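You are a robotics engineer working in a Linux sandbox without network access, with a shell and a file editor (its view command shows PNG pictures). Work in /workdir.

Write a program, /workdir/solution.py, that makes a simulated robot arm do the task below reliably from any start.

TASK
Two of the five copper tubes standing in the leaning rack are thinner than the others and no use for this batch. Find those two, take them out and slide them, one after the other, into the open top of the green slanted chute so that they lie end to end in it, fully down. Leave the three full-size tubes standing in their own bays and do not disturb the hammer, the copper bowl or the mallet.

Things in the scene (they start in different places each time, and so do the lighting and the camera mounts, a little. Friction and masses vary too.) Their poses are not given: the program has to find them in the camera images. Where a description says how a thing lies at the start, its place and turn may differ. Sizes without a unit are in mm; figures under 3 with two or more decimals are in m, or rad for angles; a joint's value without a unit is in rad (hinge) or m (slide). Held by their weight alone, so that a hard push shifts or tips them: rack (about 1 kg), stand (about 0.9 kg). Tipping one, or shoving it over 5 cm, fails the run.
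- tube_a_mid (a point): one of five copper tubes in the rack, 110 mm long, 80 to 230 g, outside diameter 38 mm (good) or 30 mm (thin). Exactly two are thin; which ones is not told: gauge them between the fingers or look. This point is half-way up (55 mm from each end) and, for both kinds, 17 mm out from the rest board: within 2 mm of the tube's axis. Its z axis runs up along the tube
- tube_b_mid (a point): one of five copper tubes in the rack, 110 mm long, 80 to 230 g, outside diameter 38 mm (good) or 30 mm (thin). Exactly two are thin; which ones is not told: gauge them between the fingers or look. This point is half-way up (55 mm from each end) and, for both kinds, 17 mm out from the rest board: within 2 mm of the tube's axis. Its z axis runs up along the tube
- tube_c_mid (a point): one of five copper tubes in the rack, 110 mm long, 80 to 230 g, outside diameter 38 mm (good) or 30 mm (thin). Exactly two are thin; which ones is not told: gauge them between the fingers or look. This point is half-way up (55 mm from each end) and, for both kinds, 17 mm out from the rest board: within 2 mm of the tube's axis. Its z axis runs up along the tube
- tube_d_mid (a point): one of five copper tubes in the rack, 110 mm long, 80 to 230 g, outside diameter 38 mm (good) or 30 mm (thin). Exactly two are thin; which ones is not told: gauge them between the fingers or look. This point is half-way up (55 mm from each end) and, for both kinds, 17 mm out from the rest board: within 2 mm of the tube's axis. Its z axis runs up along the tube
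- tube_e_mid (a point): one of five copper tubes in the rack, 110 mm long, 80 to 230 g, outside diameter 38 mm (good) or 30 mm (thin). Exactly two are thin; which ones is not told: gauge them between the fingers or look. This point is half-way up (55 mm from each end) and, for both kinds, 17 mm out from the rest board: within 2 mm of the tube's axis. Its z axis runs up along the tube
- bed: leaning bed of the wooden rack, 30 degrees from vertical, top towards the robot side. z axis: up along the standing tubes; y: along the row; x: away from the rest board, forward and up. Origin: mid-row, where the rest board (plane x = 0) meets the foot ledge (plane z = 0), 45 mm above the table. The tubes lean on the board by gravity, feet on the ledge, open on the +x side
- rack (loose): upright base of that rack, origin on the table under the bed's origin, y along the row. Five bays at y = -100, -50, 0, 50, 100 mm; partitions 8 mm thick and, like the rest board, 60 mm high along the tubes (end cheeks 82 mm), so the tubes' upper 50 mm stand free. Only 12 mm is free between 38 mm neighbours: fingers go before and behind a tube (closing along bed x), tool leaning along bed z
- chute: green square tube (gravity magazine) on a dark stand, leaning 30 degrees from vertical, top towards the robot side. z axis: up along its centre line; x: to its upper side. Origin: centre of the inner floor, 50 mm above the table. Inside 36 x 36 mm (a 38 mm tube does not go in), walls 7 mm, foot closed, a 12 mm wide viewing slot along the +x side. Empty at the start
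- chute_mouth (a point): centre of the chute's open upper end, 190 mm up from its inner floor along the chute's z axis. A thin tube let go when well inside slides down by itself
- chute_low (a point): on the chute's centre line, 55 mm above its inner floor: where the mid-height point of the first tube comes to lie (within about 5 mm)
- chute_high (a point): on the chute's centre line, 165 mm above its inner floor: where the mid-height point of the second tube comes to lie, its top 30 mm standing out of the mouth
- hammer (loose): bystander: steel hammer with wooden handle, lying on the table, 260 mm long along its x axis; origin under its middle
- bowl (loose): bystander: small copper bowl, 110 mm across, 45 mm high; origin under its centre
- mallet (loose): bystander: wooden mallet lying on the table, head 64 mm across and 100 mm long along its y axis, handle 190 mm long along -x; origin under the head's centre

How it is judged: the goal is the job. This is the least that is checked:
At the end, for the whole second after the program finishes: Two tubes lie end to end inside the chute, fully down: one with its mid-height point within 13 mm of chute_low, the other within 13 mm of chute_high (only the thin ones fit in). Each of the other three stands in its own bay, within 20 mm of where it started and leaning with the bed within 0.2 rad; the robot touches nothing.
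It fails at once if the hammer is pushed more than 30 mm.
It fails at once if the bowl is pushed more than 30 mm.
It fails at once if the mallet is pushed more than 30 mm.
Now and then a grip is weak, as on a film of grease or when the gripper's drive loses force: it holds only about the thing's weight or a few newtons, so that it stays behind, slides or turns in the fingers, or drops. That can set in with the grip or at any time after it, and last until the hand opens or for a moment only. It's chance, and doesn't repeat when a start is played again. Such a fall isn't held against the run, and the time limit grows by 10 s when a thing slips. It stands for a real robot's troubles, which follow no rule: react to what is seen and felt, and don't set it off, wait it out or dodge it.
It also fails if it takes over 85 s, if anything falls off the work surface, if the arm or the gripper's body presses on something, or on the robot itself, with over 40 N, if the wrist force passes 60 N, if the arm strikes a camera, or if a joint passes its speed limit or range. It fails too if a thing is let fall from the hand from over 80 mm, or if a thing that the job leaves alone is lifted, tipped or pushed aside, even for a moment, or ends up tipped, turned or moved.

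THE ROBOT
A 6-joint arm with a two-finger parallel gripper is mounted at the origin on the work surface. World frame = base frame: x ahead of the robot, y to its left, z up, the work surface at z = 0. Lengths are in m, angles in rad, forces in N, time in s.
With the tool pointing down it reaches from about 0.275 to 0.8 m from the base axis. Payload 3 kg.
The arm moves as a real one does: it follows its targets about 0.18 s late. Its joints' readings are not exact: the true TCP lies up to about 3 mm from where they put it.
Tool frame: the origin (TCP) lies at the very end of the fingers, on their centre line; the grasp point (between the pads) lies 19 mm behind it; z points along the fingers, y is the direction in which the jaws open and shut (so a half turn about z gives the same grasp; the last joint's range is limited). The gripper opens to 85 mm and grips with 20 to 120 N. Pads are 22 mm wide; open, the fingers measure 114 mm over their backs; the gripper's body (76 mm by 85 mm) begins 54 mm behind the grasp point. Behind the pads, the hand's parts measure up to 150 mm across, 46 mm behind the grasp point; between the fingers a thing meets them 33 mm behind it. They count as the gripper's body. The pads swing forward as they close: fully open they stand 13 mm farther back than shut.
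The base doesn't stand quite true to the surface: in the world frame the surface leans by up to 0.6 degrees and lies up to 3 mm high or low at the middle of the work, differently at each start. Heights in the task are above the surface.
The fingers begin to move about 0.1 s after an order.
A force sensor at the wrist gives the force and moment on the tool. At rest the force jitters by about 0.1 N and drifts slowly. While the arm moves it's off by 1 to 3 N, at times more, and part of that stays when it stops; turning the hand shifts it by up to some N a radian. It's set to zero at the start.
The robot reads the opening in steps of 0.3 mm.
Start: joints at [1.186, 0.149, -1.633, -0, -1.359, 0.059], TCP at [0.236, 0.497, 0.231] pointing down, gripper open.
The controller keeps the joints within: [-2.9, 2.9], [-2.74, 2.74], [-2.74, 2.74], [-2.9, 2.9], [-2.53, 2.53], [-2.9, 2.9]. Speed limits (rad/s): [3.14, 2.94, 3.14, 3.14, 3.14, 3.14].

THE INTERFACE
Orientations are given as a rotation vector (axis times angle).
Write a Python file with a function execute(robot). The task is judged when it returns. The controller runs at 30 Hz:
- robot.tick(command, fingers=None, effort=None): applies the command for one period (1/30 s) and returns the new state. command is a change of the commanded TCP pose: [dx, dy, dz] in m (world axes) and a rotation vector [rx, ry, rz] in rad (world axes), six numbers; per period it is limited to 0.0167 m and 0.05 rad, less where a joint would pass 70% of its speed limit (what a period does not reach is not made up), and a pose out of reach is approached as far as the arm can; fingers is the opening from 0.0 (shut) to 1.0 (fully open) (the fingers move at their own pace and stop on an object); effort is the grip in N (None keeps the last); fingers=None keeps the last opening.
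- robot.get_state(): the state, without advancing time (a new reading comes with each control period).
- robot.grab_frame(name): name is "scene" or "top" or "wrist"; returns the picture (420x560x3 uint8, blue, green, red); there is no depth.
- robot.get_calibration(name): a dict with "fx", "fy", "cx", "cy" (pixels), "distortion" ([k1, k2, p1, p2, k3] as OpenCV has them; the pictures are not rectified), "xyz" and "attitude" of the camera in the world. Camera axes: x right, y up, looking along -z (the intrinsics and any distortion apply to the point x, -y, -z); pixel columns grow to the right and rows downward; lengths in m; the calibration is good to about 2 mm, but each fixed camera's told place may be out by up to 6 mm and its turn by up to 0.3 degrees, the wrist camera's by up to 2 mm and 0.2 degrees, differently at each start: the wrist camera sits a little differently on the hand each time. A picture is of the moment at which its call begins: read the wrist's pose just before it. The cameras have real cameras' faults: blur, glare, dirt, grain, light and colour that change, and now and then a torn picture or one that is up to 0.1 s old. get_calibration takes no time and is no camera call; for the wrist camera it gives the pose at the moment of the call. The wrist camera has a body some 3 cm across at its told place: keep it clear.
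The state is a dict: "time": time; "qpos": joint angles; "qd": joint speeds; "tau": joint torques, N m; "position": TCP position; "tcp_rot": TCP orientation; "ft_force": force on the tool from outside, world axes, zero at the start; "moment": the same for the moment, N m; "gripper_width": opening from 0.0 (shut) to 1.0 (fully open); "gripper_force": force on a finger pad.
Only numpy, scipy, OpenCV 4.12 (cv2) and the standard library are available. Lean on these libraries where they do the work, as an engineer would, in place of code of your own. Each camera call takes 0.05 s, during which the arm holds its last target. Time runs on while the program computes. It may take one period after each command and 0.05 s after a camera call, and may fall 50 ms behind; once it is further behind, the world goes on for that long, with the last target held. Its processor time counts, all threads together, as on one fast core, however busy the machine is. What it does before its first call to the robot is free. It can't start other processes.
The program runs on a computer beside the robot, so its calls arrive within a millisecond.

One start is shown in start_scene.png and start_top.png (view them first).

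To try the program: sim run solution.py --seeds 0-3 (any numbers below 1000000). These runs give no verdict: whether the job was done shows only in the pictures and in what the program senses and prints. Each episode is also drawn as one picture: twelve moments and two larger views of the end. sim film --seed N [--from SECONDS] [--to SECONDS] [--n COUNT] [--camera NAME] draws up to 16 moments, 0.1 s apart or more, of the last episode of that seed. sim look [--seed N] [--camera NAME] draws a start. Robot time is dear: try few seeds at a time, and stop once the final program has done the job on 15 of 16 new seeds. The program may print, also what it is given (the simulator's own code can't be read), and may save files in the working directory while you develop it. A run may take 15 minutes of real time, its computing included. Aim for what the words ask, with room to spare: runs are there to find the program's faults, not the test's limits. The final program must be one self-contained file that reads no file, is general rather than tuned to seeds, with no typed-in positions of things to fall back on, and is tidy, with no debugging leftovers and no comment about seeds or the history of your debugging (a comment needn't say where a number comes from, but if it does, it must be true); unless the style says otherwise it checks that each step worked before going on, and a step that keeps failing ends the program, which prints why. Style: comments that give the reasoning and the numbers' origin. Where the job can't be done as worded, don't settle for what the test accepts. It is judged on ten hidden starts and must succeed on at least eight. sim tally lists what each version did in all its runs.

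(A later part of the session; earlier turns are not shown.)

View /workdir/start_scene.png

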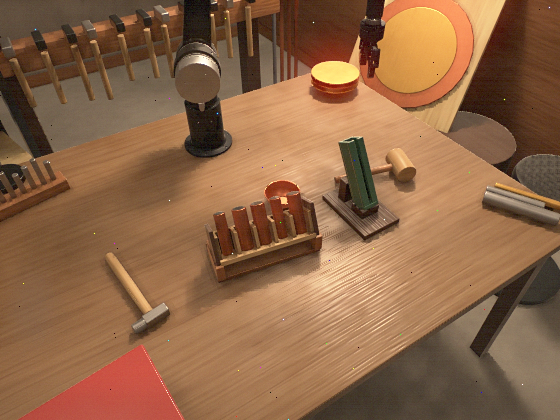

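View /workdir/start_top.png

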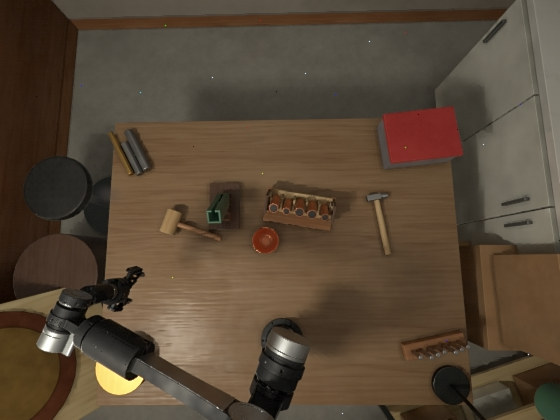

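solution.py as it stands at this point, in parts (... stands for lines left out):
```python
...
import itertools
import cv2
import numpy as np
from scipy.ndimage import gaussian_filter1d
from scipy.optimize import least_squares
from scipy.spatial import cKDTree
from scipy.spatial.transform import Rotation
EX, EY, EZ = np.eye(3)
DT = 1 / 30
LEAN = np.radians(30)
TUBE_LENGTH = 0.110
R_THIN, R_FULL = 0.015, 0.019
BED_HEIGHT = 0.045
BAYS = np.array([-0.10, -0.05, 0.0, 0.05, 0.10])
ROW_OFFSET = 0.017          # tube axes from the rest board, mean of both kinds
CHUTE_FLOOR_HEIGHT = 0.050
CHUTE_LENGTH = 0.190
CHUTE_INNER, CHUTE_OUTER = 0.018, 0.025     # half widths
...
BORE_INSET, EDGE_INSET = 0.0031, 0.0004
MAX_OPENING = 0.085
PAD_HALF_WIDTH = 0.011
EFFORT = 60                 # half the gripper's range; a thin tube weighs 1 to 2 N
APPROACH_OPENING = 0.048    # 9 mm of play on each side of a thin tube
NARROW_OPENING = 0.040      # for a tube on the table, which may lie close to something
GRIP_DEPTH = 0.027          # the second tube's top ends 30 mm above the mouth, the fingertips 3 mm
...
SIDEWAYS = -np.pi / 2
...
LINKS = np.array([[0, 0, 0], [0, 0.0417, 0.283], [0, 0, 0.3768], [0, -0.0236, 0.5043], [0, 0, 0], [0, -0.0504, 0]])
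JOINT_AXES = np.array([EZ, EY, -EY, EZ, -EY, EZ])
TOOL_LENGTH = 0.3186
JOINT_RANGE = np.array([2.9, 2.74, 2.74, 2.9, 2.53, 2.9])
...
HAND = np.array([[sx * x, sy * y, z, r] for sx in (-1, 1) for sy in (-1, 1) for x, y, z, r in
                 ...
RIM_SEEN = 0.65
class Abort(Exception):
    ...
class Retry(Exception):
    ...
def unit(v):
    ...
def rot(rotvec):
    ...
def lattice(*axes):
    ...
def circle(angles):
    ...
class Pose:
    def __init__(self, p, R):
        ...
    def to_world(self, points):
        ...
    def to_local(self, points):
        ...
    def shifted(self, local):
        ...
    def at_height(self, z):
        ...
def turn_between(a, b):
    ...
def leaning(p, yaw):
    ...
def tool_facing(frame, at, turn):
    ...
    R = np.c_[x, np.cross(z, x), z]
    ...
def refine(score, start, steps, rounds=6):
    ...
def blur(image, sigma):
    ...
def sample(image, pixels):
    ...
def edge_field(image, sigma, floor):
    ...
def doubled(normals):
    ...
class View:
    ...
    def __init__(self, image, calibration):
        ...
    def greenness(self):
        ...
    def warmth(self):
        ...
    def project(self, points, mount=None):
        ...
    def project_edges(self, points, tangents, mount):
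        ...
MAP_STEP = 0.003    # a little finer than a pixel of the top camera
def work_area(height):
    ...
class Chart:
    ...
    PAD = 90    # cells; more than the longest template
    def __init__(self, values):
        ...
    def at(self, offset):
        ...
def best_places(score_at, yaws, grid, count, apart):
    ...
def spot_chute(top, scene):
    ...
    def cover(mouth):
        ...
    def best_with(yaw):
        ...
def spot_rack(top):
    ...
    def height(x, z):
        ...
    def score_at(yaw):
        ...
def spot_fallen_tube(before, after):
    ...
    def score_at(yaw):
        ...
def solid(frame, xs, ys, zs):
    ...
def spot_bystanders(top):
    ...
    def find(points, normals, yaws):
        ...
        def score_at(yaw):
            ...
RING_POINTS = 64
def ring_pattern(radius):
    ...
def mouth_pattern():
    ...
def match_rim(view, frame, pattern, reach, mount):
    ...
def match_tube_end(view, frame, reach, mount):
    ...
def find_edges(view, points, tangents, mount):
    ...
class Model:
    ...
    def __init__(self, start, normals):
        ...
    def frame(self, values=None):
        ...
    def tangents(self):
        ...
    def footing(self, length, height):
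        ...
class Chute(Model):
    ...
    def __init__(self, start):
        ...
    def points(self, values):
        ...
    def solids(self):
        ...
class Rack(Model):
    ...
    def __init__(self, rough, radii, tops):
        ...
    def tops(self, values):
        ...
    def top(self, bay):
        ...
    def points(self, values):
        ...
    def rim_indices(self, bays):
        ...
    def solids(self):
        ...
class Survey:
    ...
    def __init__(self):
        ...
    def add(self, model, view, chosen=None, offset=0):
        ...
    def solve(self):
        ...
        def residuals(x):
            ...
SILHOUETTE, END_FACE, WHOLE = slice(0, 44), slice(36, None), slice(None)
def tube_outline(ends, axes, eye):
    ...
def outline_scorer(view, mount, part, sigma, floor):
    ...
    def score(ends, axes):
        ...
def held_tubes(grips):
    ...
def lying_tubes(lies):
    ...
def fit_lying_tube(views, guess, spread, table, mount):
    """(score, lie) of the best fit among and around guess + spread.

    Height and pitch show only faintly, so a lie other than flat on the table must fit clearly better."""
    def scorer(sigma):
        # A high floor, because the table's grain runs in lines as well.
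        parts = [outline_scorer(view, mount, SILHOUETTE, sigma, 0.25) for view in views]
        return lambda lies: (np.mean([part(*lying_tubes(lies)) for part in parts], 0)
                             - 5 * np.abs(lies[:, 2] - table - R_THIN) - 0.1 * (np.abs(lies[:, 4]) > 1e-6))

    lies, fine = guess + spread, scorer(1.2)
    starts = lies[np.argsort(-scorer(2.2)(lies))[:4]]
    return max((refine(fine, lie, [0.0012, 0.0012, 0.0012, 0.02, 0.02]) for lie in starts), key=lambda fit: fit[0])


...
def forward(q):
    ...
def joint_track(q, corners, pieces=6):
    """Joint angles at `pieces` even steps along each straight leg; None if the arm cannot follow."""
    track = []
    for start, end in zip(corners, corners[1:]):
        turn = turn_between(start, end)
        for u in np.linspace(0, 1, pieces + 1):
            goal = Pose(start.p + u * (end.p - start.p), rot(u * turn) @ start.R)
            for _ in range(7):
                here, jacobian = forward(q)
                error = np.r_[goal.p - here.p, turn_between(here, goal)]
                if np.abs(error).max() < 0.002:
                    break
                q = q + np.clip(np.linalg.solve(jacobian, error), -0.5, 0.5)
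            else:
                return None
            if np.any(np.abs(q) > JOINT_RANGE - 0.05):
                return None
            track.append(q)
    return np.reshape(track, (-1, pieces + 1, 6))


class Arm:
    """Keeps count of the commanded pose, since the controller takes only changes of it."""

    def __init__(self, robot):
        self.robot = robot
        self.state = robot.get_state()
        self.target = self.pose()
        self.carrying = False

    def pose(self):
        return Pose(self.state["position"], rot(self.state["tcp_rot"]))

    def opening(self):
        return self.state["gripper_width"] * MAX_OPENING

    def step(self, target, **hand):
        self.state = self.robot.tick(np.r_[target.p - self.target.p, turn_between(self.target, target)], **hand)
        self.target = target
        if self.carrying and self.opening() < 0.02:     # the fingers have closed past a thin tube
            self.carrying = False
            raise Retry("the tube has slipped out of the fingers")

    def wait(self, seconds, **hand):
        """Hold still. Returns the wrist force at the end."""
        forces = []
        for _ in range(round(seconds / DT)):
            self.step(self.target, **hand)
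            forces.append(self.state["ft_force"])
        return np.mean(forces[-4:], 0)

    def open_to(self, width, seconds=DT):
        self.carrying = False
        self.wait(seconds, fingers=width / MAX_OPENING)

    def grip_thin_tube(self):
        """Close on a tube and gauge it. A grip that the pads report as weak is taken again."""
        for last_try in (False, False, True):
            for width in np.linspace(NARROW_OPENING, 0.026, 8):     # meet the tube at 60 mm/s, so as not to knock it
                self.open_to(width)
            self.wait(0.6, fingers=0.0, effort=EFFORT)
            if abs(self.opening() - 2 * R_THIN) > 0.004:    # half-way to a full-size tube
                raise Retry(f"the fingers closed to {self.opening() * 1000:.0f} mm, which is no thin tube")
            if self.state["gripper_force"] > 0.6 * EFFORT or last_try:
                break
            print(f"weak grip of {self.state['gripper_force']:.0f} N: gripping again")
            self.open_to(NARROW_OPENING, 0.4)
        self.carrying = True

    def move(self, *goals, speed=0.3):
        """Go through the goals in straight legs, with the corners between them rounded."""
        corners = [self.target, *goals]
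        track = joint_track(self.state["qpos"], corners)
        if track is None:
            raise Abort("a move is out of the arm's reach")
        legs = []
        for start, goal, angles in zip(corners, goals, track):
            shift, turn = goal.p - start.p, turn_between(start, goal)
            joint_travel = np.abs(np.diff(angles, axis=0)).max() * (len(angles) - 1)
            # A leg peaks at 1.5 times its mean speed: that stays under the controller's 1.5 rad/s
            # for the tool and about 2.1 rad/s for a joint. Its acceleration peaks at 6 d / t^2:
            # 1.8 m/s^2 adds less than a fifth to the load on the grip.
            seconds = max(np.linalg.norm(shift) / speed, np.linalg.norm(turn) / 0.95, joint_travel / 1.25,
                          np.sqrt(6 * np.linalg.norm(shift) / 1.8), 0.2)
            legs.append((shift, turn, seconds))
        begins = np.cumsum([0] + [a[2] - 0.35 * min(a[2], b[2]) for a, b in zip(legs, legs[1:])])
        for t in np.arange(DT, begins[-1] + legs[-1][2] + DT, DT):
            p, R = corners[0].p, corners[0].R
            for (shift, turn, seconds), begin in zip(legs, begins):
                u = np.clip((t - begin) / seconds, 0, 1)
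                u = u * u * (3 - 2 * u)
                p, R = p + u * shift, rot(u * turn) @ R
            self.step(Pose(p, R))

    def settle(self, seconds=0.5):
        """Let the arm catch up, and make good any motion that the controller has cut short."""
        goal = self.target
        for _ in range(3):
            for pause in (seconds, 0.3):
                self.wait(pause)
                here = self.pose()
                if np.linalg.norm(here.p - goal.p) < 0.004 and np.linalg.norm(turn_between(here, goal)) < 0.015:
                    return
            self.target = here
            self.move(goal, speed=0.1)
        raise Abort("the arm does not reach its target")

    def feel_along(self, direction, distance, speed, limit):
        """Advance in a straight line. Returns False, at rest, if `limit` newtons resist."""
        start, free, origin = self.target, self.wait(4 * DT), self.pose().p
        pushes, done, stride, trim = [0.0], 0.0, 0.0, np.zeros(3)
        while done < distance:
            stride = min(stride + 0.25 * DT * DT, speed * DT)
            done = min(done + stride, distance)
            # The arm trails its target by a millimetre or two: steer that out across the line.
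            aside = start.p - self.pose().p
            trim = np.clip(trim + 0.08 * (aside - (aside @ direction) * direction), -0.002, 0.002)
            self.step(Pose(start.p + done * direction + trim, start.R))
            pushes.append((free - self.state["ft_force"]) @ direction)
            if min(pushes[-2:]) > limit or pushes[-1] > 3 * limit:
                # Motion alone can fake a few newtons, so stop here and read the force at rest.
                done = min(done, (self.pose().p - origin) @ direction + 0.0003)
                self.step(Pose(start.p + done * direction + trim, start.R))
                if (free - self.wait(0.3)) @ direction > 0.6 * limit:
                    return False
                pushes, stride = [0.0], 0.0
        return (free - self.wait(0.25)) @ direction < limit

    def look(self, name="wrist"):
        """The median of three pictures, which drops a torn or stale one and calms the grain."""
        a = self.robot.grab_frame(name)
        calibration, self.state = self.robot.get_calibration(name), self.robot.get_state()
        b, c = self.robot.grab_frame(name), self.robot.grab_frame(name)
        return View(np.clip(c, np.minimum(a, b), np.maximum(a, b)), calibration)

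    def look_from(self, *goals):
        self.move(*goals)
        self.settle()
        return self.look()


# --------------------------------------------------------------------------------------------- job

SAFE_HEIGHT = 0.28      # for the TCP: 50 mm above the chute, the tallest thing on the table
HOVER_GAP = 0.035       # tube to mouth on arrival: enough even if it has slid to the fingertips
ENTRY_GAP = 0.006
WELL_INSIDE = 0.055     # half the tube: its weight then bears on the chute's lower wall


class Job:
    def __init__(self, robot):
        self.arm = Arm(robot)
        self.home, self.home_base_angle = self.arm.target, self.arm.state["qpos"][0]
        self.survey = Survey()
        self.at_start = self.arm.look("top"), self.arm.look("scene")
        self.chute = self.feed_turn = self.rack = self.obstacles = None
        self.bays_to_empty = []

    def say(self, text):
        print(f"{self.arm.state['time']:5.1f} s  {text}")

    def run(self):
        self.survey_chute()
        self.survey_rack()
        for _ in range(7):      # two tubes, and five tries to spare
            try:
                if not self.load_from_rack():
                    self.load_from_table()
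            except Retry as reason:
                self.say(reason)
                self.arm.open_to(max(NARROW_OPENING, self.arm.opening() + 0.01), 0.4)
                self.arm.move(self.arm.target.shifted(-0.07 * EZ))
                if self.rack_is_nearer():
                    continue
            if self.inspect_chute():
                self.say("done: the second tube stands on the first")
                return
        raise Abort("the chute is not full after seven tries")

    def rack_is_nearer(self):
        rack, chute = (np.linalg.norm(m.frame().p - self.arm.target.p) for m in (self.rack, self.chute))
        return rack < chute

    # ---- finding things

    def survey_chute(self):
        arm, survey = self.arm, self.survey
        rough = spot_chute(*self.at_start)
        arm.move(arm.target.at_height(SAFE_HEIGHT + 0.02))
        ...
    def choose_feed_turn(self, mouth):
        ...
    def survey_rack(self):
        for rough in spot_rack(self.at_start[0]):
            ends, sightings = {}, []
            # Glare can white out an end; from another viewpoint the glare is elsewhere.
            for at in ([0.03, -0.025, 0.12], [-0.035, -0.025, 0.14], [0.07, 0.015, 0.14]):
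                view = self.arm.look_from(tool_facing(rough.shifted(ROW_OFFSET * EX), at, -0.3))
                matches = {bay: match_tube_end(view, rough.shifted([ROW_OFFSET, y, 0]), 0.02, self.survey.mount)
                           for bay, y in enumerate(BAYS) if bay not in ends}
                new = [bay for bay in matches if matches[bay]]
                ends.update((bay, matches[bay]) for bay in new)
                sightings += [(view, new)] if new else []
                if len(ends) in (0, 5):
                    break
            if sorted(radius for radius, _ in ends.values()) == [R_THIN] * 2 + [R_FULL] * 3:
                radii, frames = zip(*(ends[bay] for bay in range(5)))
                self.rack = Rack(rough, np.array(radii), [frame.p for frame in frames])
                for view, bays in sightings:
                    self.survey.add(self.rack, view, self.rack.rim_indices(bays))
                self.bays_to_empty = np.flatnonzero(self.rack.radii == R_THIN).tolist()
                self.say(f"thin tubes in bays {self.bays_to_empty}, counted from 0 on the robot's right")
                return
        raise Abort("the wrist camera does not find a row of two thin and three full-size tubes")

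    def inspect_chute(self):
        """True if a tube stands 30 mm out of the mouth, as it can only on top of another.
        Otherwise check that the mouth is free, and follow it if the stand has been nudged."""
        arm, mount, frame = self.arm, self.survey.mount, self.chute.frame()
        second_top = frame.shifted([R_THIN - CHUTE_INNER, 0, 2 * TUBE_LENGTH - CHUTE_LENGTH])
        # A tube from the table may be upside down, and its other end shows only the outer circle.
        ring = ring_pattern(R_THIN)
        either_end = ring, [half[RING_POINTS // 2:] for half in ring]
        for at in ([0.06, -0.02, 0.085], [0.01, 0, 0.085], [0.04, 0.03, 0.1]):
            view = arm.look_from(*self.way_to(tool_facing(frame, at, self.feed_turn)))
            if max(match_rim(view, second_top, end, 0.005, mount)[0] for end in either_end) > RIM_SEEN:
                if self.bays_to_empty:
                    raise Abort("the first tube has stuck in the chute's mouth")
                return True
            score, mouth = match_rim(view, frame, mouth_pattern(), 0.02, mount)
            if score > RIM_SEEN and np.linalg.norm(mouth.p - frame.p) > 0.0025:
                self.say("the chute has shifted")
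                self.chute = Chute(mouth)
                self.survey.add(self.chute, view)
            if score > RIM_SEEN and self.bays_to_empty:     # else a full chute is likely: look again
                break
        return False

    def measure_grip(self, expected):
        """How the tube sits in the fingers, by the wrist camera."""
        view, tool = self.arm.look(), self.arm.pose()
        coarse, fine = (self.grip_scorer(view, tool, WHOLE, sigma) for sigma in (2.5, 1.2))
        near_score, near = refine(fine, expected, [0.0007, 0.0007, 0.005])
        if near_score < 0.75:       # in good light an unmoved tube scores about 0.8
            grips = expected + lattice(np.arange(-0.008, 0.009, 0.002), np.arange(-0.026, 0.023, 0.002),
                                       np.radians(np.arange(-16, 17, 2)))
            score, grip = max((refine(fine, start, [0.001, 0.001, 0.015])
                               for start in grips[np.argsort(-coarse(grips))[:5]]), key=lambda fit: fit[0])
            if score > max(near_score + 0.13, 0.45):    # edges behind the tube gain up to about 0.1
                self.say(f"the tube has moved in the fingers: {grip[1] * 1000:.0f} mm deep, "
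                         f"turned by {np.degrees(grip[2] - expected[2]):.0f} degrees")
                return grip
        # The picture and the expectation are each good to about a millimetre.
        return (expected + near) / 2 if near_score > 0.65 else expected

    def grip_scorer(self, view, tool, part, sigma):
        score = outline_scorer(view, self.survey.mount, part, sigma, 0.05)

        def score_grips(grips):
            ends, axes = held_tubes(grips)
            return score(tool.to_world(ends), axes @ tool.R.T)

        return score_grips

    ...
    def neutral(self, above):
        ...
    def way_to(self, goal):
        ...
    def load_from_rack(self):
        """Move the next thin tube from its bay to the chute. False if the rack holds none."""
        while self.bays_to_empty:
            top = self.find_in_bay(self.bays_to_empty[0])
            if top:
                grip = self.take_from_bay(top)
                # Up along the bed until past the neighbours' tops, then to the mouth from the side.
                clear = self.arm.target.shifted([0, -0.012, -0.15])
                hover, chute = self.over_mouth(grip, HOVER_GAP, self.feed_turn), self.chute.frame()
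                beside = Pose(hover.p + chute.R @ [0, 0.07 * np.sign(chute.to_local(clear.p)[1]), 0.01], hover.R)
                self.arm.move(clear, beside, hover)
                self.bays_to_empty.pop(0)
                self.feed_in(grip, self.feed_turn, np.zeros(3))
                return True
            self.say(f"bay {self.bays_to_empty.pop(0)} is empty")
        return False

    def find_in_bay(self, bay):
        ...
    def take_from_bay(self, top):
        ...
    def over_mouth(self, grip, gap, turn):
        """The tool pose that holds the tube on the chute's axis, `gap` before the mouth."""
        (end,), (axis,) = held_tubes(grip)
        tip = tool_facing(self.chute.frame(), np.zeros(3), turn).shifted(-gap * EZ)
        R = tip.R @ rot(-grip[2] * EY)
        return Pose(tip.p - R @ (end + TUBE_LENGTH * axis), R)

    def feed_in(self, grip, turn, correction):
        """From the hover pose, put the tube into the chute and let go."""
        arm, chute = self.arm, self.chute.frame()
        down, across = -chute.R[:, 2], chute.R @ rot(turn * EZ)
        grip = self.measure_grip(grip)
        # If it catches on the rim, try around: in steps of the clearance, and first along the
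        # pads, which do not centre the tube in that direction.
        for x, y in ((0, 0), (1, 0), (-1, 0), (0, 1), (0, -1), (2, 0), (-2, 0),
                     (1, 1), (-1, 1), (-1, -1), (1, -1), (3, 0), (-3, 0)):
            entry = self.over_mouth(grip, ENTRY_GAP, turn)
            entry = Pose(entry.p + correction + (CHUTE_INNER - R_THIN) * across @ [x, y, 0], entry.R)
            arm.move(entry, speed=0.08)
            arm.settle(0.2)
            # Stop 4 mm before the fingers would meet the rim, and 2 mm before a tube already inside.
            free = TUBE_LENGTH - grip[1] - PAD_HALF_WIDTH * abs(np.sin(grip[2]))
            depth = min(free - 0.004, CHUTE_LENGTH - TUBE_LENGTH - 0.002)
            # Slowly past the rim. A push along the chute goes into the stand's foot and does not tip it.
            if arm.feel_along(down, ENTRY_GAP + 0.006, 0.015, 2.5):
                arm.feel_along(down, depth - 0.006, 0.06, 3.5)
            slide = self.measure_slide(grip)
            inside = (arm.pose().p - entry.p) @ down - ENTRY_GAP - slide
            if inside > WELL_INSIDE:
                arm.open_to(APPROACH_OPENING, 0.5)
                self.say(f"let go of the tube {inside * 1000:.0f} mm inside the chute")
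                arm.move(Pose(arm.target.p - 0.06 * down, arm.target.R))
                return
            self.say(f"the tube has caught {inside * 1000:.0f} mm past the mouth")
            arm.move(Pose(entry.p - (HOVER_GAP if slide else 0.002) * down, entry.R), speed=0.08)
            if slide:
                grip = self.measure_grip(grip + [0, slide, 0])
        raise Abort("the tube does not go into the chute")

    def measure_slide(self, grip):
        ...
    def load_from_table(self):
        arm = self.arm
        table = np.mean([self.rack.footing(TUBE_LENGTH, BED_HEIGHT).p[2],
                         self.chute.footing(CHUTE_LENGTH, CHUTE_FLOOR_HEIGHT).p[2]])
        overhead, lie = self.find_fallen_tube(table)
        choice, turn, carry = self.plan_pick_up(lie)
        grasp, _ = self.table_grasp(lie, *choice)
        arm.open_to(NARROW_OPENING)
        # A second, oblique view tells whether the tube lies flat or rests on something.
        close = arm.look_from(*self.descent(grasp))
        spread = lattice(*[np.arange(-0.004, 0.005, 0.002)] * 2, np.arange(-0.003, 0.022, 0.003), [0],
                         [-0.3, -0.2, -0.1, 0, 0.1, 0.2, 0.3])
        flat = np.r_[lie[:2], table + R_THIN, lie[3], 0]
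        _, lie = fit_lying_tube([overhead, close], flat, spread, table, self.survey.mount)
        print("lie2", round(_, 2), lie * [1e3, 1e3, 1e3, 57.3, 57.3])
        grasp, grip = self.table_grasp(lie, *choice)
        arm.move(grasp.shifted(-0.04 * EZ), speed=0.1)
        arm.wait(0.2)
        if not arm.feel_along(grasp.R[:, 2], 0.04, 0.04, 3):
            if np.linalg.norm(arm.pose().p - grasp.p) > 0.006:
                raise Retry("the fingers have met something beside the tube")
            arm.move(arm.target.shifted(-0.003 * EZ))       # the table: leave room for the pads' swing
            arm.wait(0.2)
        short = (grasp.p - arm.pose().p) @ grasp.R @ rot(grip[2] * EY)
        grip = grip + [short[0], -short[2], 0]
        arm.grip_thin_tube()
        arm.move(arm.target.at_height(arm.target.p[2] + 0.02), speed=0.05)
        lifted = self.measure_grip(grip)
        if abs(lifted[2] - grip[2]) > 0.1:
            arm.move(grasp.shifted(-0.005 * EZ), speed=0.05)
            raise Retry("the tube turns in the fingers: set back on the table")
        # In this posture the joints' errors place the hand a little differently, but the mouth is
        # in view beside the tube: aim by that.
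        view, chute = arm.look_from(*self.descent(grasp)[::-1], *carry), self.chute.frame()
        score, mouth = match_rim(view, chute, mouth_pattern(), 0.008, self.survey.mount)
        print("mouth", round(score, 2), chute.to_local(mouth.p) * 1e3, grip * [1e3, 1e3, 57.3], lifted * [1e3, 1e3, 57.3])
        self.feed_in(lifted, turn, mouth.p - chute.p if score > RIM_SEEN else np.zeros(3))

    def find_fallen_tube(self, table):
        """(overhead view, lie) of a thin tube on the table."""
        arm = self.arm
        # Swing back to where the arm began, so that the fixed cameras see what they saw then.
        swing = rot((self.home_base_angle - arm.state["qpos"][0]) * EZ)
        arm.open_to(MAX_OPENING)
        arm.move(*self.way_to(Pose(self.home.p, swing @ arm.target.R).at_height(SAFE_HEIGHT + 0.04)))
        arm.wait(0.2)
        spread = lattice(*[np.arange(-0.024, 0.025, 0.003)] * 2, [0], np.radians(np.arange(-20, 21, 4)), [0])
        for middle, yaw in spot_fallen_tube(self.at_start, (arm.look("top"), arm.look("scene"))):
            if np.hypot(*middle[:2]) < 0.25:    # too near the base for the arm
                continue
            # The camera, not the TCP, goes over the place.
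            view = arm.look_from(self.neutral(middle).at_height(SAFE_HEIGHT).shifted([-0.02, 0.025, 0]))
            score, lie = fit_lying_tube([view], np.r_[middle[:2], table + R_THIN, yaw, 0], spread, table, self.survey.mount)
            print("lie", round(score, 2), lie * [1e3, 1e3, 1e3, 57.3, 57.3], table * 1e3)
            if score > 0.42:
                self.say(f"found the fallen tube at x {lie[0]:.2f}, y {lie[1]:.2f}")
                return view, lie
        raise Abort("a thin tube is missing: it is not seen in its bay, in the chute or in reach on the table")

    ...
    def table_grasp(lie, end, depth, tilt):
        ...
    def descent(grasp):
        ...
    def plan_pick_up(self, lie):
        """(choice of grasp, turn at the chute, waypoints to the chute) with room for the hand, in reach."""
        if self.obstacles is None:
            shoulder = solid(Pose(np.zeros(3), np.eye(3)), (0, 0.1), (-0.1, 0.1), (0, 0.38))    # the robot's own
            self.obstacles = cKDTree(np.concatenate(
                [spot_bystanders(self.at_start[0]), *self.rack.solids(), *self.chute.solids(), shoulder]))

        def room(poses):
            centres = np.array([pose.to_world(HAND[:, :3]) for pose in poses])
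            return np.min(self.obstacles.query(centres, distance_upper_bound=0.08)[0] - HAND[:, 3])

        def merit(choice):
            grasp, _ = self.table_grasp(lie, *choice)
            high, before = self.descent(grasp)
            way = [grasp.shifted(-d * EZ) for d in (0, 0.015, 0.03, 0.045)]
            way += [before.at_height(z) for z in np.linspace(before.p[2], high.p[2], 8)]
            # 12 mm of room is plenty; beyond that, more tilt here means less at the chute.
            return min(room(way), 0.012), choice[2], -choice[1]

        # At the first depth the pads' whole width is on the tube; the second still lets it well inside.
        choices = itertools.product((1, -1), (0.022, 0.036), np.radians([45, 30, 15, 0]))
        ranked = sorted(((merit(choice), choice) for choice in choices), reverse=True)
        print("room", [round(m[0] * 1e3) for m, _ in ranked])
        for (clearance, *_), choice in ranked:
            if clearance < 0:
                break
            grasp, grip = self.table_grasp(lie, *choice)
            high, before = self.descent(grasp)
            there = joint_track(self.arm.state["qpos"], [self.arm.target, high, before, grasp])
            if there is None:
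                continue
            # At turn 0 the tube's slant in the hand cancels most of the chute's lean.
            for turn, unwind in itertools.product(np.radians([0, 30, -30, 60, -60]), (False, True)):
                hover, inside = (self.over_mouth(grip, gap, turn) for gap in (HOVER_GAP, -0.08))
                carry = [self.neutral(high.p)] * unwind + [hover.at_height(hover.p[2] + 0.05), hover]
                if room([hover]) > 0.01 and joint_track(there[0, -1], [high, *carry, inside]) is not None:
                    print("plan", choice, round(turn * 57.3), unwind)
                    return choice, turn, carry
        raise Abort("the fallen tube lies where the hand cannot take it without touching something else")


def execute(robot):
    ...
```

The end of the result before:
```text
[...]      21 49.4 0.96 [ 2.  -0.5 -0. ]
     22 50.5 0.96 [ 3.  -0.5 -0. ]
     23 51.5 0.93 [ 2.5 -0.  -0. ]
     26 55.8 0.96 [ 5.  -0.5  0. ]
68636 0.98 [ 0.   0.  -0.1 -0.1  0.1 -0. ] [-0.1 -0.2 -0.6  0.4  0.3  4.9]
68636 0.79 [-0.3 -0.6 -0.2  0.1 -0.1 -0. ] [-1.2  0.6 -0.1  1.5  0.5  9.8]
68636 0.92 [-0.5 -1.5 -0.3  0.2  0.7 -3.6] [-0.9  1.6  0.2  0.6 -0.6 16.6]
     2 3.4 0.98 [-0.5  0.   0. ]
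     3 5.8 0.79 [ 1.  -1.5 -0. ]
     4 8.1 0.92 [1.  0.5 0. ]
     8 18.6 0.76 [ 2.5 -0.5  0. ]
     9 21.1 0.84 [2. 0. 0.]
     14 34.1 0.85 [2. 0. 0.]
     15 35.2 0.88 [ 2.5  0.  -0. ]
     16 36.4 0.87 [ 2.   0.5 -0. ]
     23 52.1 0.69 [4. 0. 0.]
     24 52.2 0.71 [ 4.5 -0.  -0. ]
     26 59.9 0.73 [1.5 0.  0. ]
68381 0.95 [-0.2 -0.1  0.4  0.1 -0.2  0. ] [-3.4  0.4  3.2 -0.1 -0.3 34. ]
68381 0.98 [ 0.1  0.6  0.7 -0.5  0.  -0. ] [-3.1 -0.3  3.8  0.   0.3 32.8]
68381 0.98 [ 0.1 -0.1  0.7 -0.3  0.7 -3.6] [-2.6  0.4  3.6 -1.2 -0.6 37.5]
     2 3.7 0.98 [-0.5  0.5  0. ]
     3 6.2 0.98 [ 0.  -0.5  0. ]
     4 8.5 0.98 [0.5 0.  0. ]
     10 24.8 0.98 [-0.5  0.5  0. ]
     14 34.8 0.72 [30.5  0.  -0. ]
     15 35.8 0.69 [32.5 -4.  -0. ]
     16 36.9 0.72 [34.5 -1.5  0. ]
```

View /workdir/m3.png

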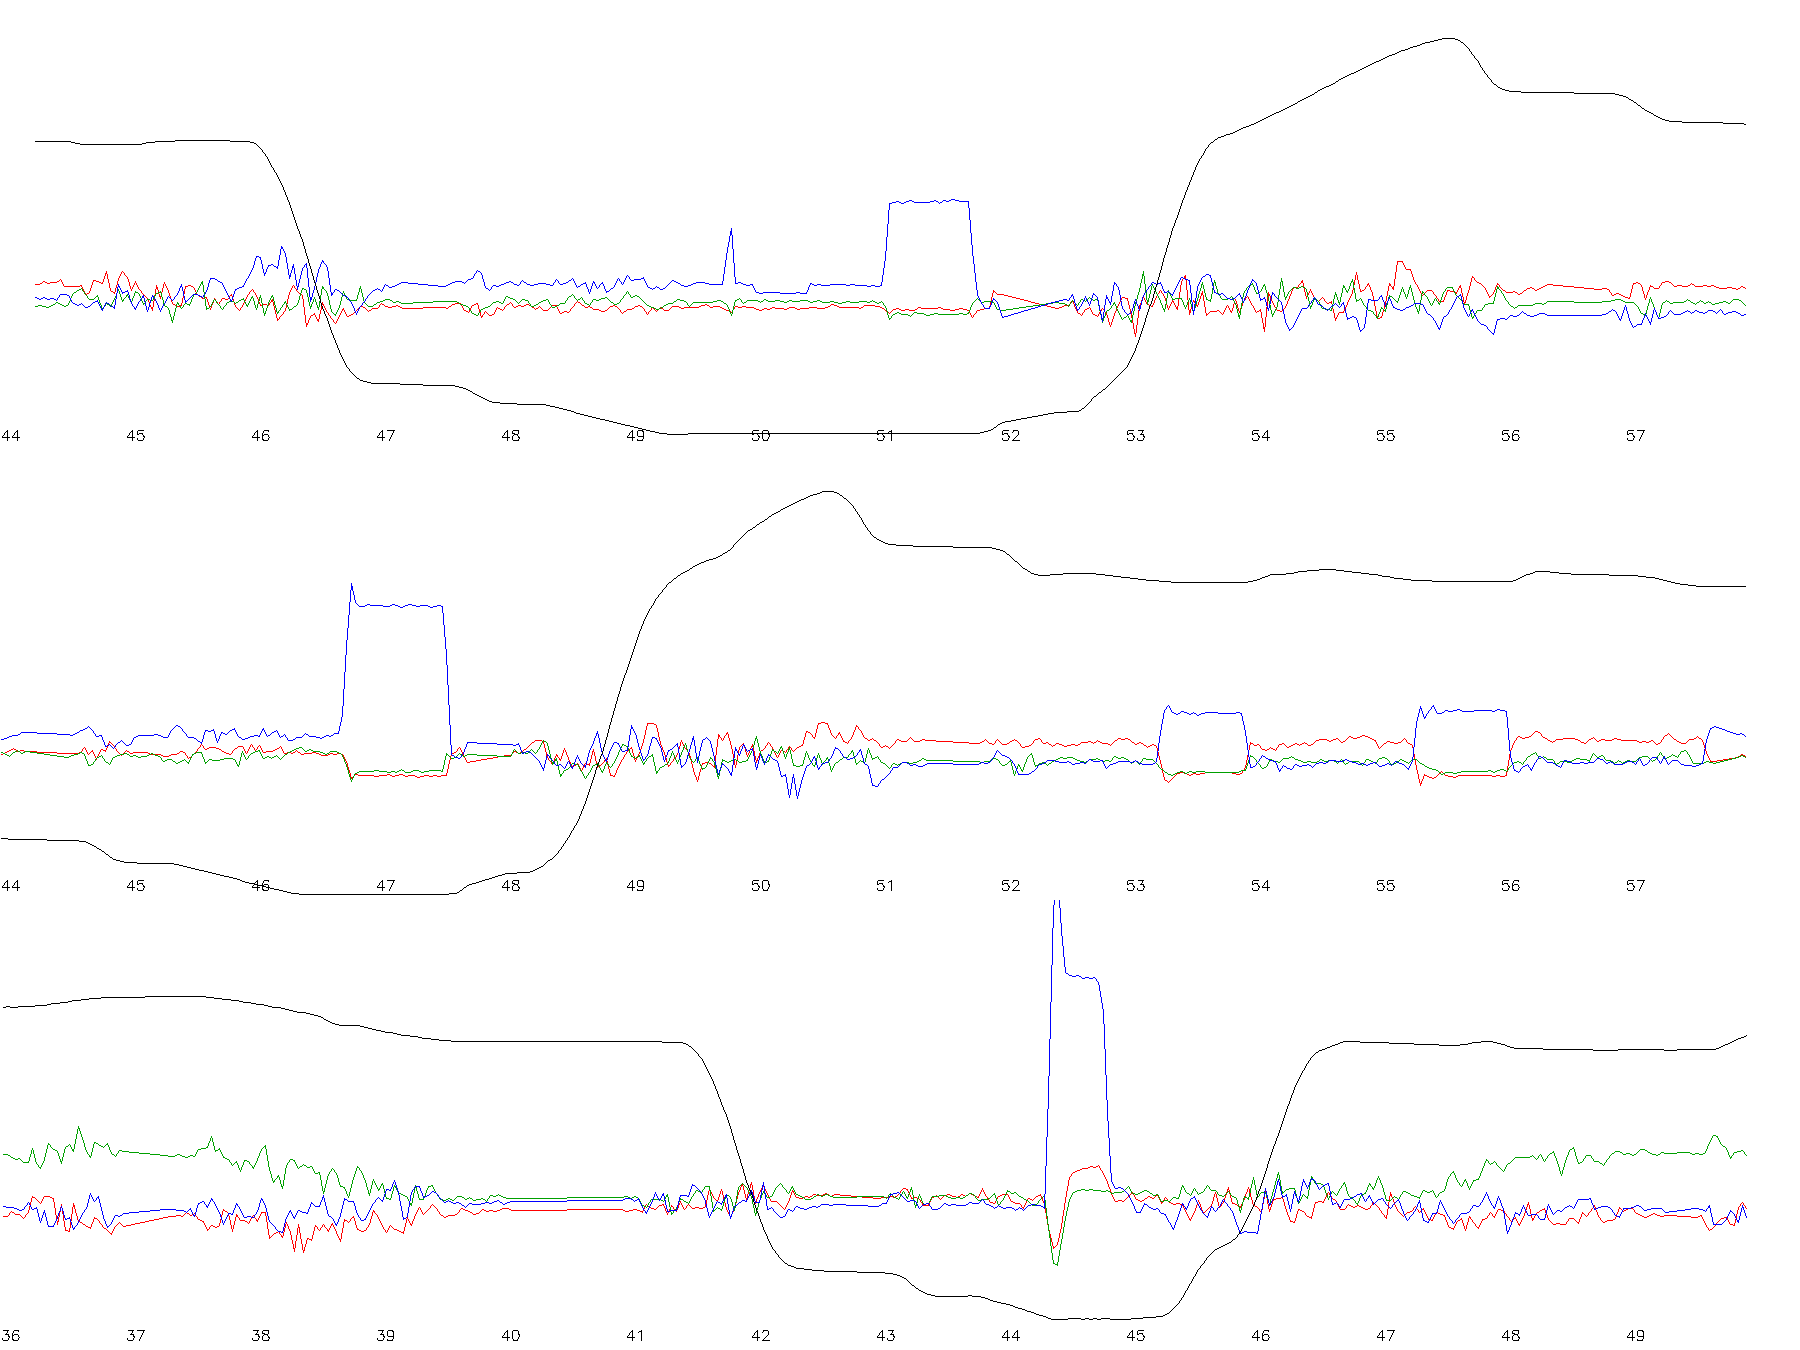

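```bash
cd /workdir; cat > t13.py <<'E'
from solution import *
import pickle
np.set_printoptions(precision=1,suppress=True,linewidth=160)
for k in (65982,7797,16910,67676,68381,27912,9663,86193,38880,93995,15234):
    fr,log=pickle.load(open(f'data/r_{k}.pkl','rb'))
    V=[View(f[1],f[2]) for f in fr[1::3]][:14]
    c=spot_chute(V[0],V[1]);S=Survey();ch=None
    for v in V[2:5]:
        g=ch.frame() if ch else c
        sc,m=max((match_rim(v,Pose(g.p,rot(y*EZ)@g.R),mouth_pattern(),.025,S.mount) for y in ([0] if ch else np.radians(np.arange(-16,17,4)))),key=lambda m:m[0])
        ch=ch or Chute(m);S.add(ch,v,offset=m.p-ch.frame().p)
    o=[]
    for i,v in enumerate(V):
        if i>1 and fr[3*i][0]=='wrist':
            sc,m=match_rim(v,ch.frame(),mouth_pattern(),.01,S.mount)
            if sc>.8:o.append((i,(ch.frame().to_local(m.p)[:2]*1e3).round(1).tolist()))
    print(k,o)
E
python3 t13.py; sim film --seed 17 --from 31.8 --to 33.4 --n 16
```

```text
65982 [(2, [0.0, 0.0]), (3, [-0.0, -1.5]), (4, [0.5, -0.0]), (10, [-0.5, 0.0]), (13, [1.5, 0.0])]
7797 [(2, [-0.5, 0.5]), (3, [0.0, 0.0]), (4, [0.0, 0.0]), (10, [-0.5, 0.5]), (13, [-1.0, 0.5])]
16910 [(2, [0.0, 0.5]), (3, [0.5, -0.0]), (4, [0.0, 0.5]), (10, [-0.0, -1.0])]
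67676 [(2, [0.0, 0.0]), (3, [0.5, -1.5]), (4, [0.5, 0.5]), (10, [0.0, 0.5])]
68381 [(2, [-0.5, 0.5]), (3, [0.0, -0.5]), (4, [0.5, 0.0]), (10, [-0.5, 0.5])]
27912 [(2, [-0.5, 0.5]), (3, [0.0, -0.5]), (4, [0.5, -0.0]), (10, [-0.5, 1.0]), (13, [0.5, -0.0])]
9663 [(2, [-0.5, 0.5]), (3, [0.0, 0.0]), (4, [0.0, 0.0]), (12, [-1.0, -0.0])]
86193 [(2, [-0.5, 0.0]), (3, [0.0, 0.0]), (4, [0.0, 0.0]), (10, [-0.5, 0.5])]
38880 [(2, [-0.5, -0.0]), (3, [1.0, -0.0]), (4, [1.5, -0.0]), (10, [0.5, 0.5])]
93995 [(2, [-0.5, 0.5]), (3, [0.0, 0.0]), (4, [0.5, 0.0]), (12, [-0.5, 1.5])]
15234 [(2, [-0.0, 0.5]), (3, [0.0, 0.0]), (4, [0.5, -0.0]), (12, [-0.5, 0.5])]
picture: /workdir/pics/part_1_17.png
```

View /workdir/pics/part_1_17.png

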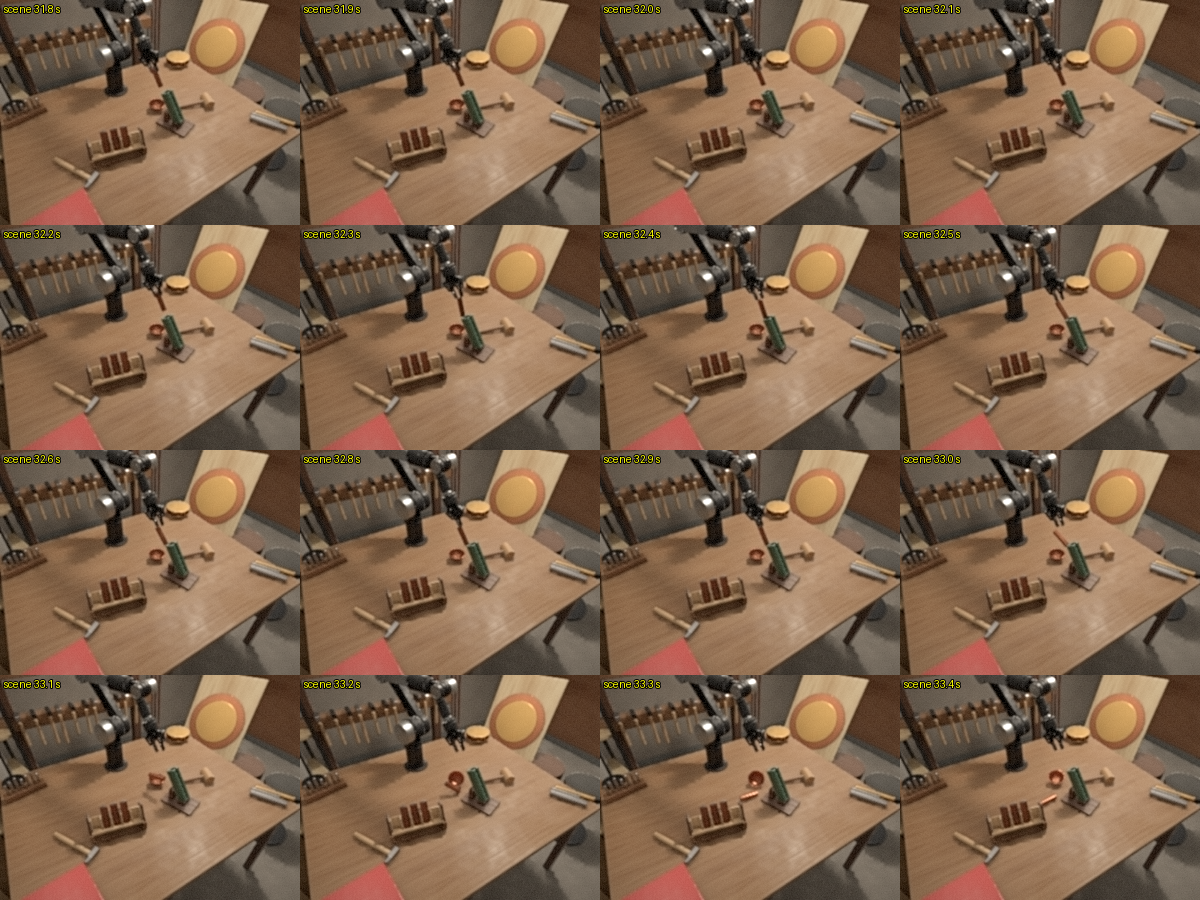

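```bash
cd /workdir; python3 - <<'E'
s=open('/workdir/solution.py').read()
def rep(a,b):
    global s
    assert s.count(a)==1,(s.count(a),a)
    s=s.replace(a,b)
rep('''                self.say(reason)
                self.arm.open_to(max(NARROW_OPENING, self.arm.opening() + 0.01), 0.4)
                self.arm.move(self.arm.target.shifted(-0.07 * EZ))
                if self.rack_is_nearer():
                    continue
''','''                self.say(reason)
                below_the_mouth = self.arm.target.p[2] < self.chute.frame().p[2] - 0.02
                self.arm.open_to(max(NARROW_OPENING, self.arm.opening() + 0.01), 0.4)
                self.arm.move(self.arm.target.shifted(-0.07 * EZ))
                if below_the_mouth:     # then nothing has fallen into the chute or onto it
                    continue
''')
a=s.index("    def rack_is_nearer");b=s.index("    # ---- finding things")
s=s[:a]+s[b:]
a=s.index("    def inspect_chute");b=s.index("    def measure_grip")
s=s[:a]+'''    def inspect_chute(self):
        """True if a tube stands 30 mm out of the mouth, as it can only on top of another.
        Otherwise make sure that the mouth is free and where it is thought to be."""
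        # A tube from the table may be upside down, and its other end shows only the outer circle.
        ring = ring_pattern(R_THIN)
        either_end = ring, [half[RING_POINTS // 2:] for half in ring]
        found = False
        for at in ([0.06, -0.02, 0.085], [0.01, 0, 0.085], [0.04, 0.03, 0.1]):
            view = self.arm.look_from(*self.way_to(tool_facing(self.chute.frame(), at, self.feed_turn)))
            top = self.chute.frame().shifted([R_THIN - CHUTE_INNER, 0, 2 * TUBE_LENGTH - CHUTE_LENGTH])
            if max(match_rim(view, top, end, 0.005, self.survey.mount)[0] for end in either_end) > RIM_SEEN:
                if self.bays_to_empty:
                    raise Abort("the first tube has stuck in the chute's mouth")
                return True
            found = self.follow_chute(view) or found
            if found and self.bays_to_empty:    # with the rack done, glare may hide a second tube: look again
                break
        if not found:
            raise Abort("the chute is no longer where it was")
        return False

    def follow_chute(self, view):
        """Bring the chute's model up to date, as a push or a falling tube can slide its stand.
        Returns whether the mouth shows in the view."""
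        old, mount = self.chute.frame(), self.survey.mount
        score, mouth = match_rim(view, old, mouth_pattern(), 0.006, mount)
        if score > RIM_SEEN and np.linalg.norm(mouth.p - old.p) < 0.0018:   # views differ by up to 1.5 mm
            return True
        if score < 0.85:
            ahead = unit(old.R[:, 0] * [1, 1, 0])
            score, mouth = max((match_rim(view, Pose(old.p + shift * ahead, rot(yaw * EZ) @ old.R), mouth_pattern(), 0.02, mount)
                                for shift in (-0.02, 0, 0.02, 0.04) for yaw in np.radians([-8, -4, 0, 4, 8])),
                               key=lambda match: match[0])
        if score < 0.75:
            return False
        # It has slid on the table: along the line of sight, it is where it has its old height.
        sight = mouth.p - view.camera.p
        self.chute = Chute(Pose(mouth.p + sight * (old.p[2] - mouth.p[2]) / sight[2], mouth.R))
        self.chute.sigmas = Chute.sigmas * [1, 1, 0.05, 0.05, 0.05, 0.2]
        self.survey.add(self.chute, view)
        self.say(f"the chute's mouth has shifted by {np.linalg.norm(self.chute.frame().p - old.p) * 1000:.0f} mm")
        return True

'''+s[b:]
a=s.index("    def feed_in");b=s.index("            arm.move(entry, speed=0.08)")
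s=s[:a]+'''    def feed_in(self, grip, turn):
        """From the hover pose, put the tube into the chute and let go."""
        arm = self.arm
        # If it catches on the rim, try around: in steps of the clearance, and first along the
        # pads, which do not centre the tube in that direction.
        for x, y in ((0, 0), (1, 0), (-1, 0), (0, 1), (0, -1), (2, 0), (-2, 0)):
            grip, chute = self.measure_grip(grip), self.chute.frame()
            down, entry = -chute.R[:, 2], self.over_mouth(grip, ENTRY_GAP, turn)
            entry = Pose(entry.p + (CHUTE_INNER - R_THIN) * chute.R @ rot(turn * EZ) @ [x, y, 0], entry.R)
'''+s[b:]
rep('''            # Slowly past the rim. A push along the chute goes into the stand's foot and does not tip it.
''','''            # Slowly past the rim: a push of some 5 N along the chute was seen to slide the stand.
''')
rep('''            arm.move(Pose(entry.p - (HOVER_GAP if slide else 0.002) * down, entry.R), speed=0.08)
            if slide:
                grip = self.measure_grip(grip + [0, slide, 0])
''','''            grip = grip + [0, slide, 0]
            hover = self.over_mouth(grip, HOVER_GAP, turn)
            arm.move(hover, speed=0.15)
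            # A tube in line with the fingers hides the mouth from the camera unless it steps aside.
            self.follow_chute(arm.look_from(hover.shifted(-0.045 * EX * (grip[2] < 0.4))))
''')
rep("self.feed_in(grip, self.feed_turn, np.zeros(3))","self.feed_in(grip, self.feed_turn)")
a=s.index("        # In this posture the joints' errors");b=s.index("    def find_fallen_tube")
s=s[:a]+'''        # In this posture the joints' errors place the hand a little differently, so aim anew.
        self.follow_chute(arm.look_from(*self.descent(grasp)[::-1], *carry))
        self.feed_in(lifted, turn)

'''+s[b:]
rep('''                             - 5 * np.abs(lies[:, 2] - table - R_THIN) - 0.1 * (np.abs(lies[:, 4]) > 1e-6))''',
'''                             - 10 * np.abs(lies[:, 2] - resting).clip(0, 0.01)
                             - 100 * (resting - 0.002 - lies[:, 2]).clip(0)     # not inside the table
                             - 0.1 * (np.abs(lies[:, 4]) > 1e-6))''')
rep('''    def scorer(sigma):
        # A high floor''','''    resting = table + R_THIN

    def scorer(sigma):
        # A high floor''')
rep("np.arange(-0.003, 0.022, 0.003), [0],","np.arange(0, 0.022, 0.003), [0],")
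rep("arm.feel_along(grasp.R[:, 2], 0.04, 0.04, 3)","arm.feel_along(grasp.R[:, 2], 0.04, 0.025, 3)")
rep("[spot_bystanders(self.at_start[0]), *self.rack","[bystanders, *self.rack")
rep('''            shoulder = solid(''','''            # The top camera is out by about as much here as it was at the rack.
            bystanders = spot_bystanders(self.at_start[0]) + self.top_camera_error
            shoulder = solid(''')
rep('''                self.bays_to_empty = np.flatnonzero''','''                self.top_camera_error = (self.rack.frame().p - rough.p) * [1, 1, 0]
                self.bays_to_empty = np.flatnonzero''')
rep("self.rack = self.obstacles = None","self.rack = self.top_camera_error = self.obstacles = None")
rep('''                carry = [self.neutral(high.p)] * unwind + [hover.at_height(hover.p[2] + 0.05), hover]''',
'''                # The tube swings down as the hand turns, so the hand rises first.
                carry = [self.neutral(high.p) if unwind else high.at_height(SAFE_HEIGHT + 0.05),
                         hover.at_height(hover.p[2] + 0.05), hover]''')
open('/workdir/solution.py','w').write(s)
E
cat solution.py rec.py noinj.py > dev.py; sim run dev.py --seeds 20-27
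```

```text
seed 20: ran (37.75 s, 1.18 s of it while the program computed)
  peaks (forces smoothed over 0.04 s; joint_speed as a share of its limit): {'wrist_N': 8.25, 'joint_speed': 0.5}
  printed:
    key 63149 None
     10.3 s  thin tubes in bays [1, 4], counted from 0 on the robot's right
     22.1 s  let go of the tube 78 mm inside the chute
     34.8 s  let go of the tube 78 mm inside the chute
     36.4 s  done: the second tube stands on the first
seed 21: ran (39.99 s, 1.82 s of it while the program computed)
  peaks (forces smoothed over 0.04 s; joint_speed as a share of its limit): {'wrist_N': 7.31, 'joint_speed': 0.54}
  printed:
    key 49674 None
     10.1 s  thin tubes in bays [1, 3], counted from 0 on the robot's right
     22.3 s  let go of the tube 78 mm inside the chute
    [force drop] 28.6 34
    weak grip of 26 N: gripping again
     37.1 s  let go of the tube 78 mm inside the chute
     38.6 s  done: the second tube stands on the first
seed 22: ran (39.38 s, 1.82 s of it while the program computed)
  peaks (forces smoothed over 0.04 s; joint_speed as a share of its limit): {'wrist_N': 10.06, 'joint_speed': 0.56}
  printed:
    key 13307 None
     10.8 s  thin tubes in bays [2, 3], counted from 0 on the robot's right
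     22.9 s  let go of the tube 78 mm inside the chute
     36.5 s  let go of the tube 78 mm inside the chute
     38.0 s  done: the second tube stands on the first
seed 23: ran (38.51 s, 0.97 s of it while the program computed)
  peaks (forces smoothed over 0.04 s; joint_speed as a share of its limit): {'wrist_N': 8.37, 'joint_speed': 0.52}
  printed:
    key 94083 None
      9.7 s  thin tubes in bays [0, 1], counted from 0 on the robot's right
     21.6 s  let go of the tube 78 mm inside the chute
     35.6 s  let go of the tube 78 mm inside the chute
     37.1 s  done: the second tube stands on the first
seed 24: ran (39.53 s, 0.99 s of it while the program computed)
  peaks (forces smoothed over 0.04 s; joint_speed as a share of its limit): {'wrist_N': 5.34, 'joint_speed': 0.57}
  printed:
    key 56400 None
     10.4 s  thin tubes in bays [0, 4], counted from 0 on the robot's right
     23.5 s  let go of the tube 78 mm inside the chute
     36.6 s  let go of the tube 78 mm inside the chute
     38.1 s  done: the second tube stands on the first
seed 25: ran (38.14 s, 1.01 s of it while the program computed)
  peaks (forces smoothed over 0.04 s; joint_speed as a share of its limit): {'wrist_N': 7.0, 'joint_speed': 0.56}
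  printed:
    key 91919 None
     10.2 s  thin tubes in bays [3, 4], counted from 0 on the robot's right
     22.0 s  let go of the tube 78 mm inside the chute
     35.2 s  let go of the tube 78 mm inside the chute
     36.7 s  done: the second tube stands on the first
seed 26: ran (38.36 s, 1.23 s of it while the program computed)
  peaks (forces smoothed over 0.04 s; joint_speed as a share of its limit): {'wrist_N': 5.36, 'joint_speed': 0.56}
  printed:
    key 3464 None
     10.6 s  thin tubes in bays [3, 4], counted from 0 on the robot's right
     22.4 s  let go of the tube 78 mm inside the chute
     35.4 s  let go of the tube 78 mm inside the chute
     37.0 s  done: the second tube stands on the first
seed 27: ran (44.15 s, 1.12 s of it while the program computed)
  peaks (forces smoothed over 0.04 s; joint_speed as a share of its limit): {'wrist_N': 7.22, 'joint_speed': 0.54}
  printed:
    key 28399 None
     15.4 s  thin tubes in bays [0, 4], counted from 0 on the robot's right
     27.0 s  let go of the tube 78 mm inside the chute
    [force drop] 33.3 24
    weak grip of 11 N: gripping again
     41.2 s  let go of the tube 78 mm inside the chute
     42.8 s  done: the second tube stands on the first
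seed 20 drawn, picture: /workdir/pics/film_41_20.png
seed 21 drawn, picture: /workdir/pics/film_41_21.png
seed 22 drawn, picture: /workdir/pics/film_41_22.png
seed 23 drawn, picture: /workdir/pics/film_41_23.png
seed 24 drawn, picture: /workdir/pics/film_41_24.png
seed 25 drawn, picture: /workdir/pics/film_41_25.png
seed 26 drawn, picture: /workdir/pics/film_41_26.png
seed 27 drawn, picture: /workdir/pics/film_41_27.png
8 run
```

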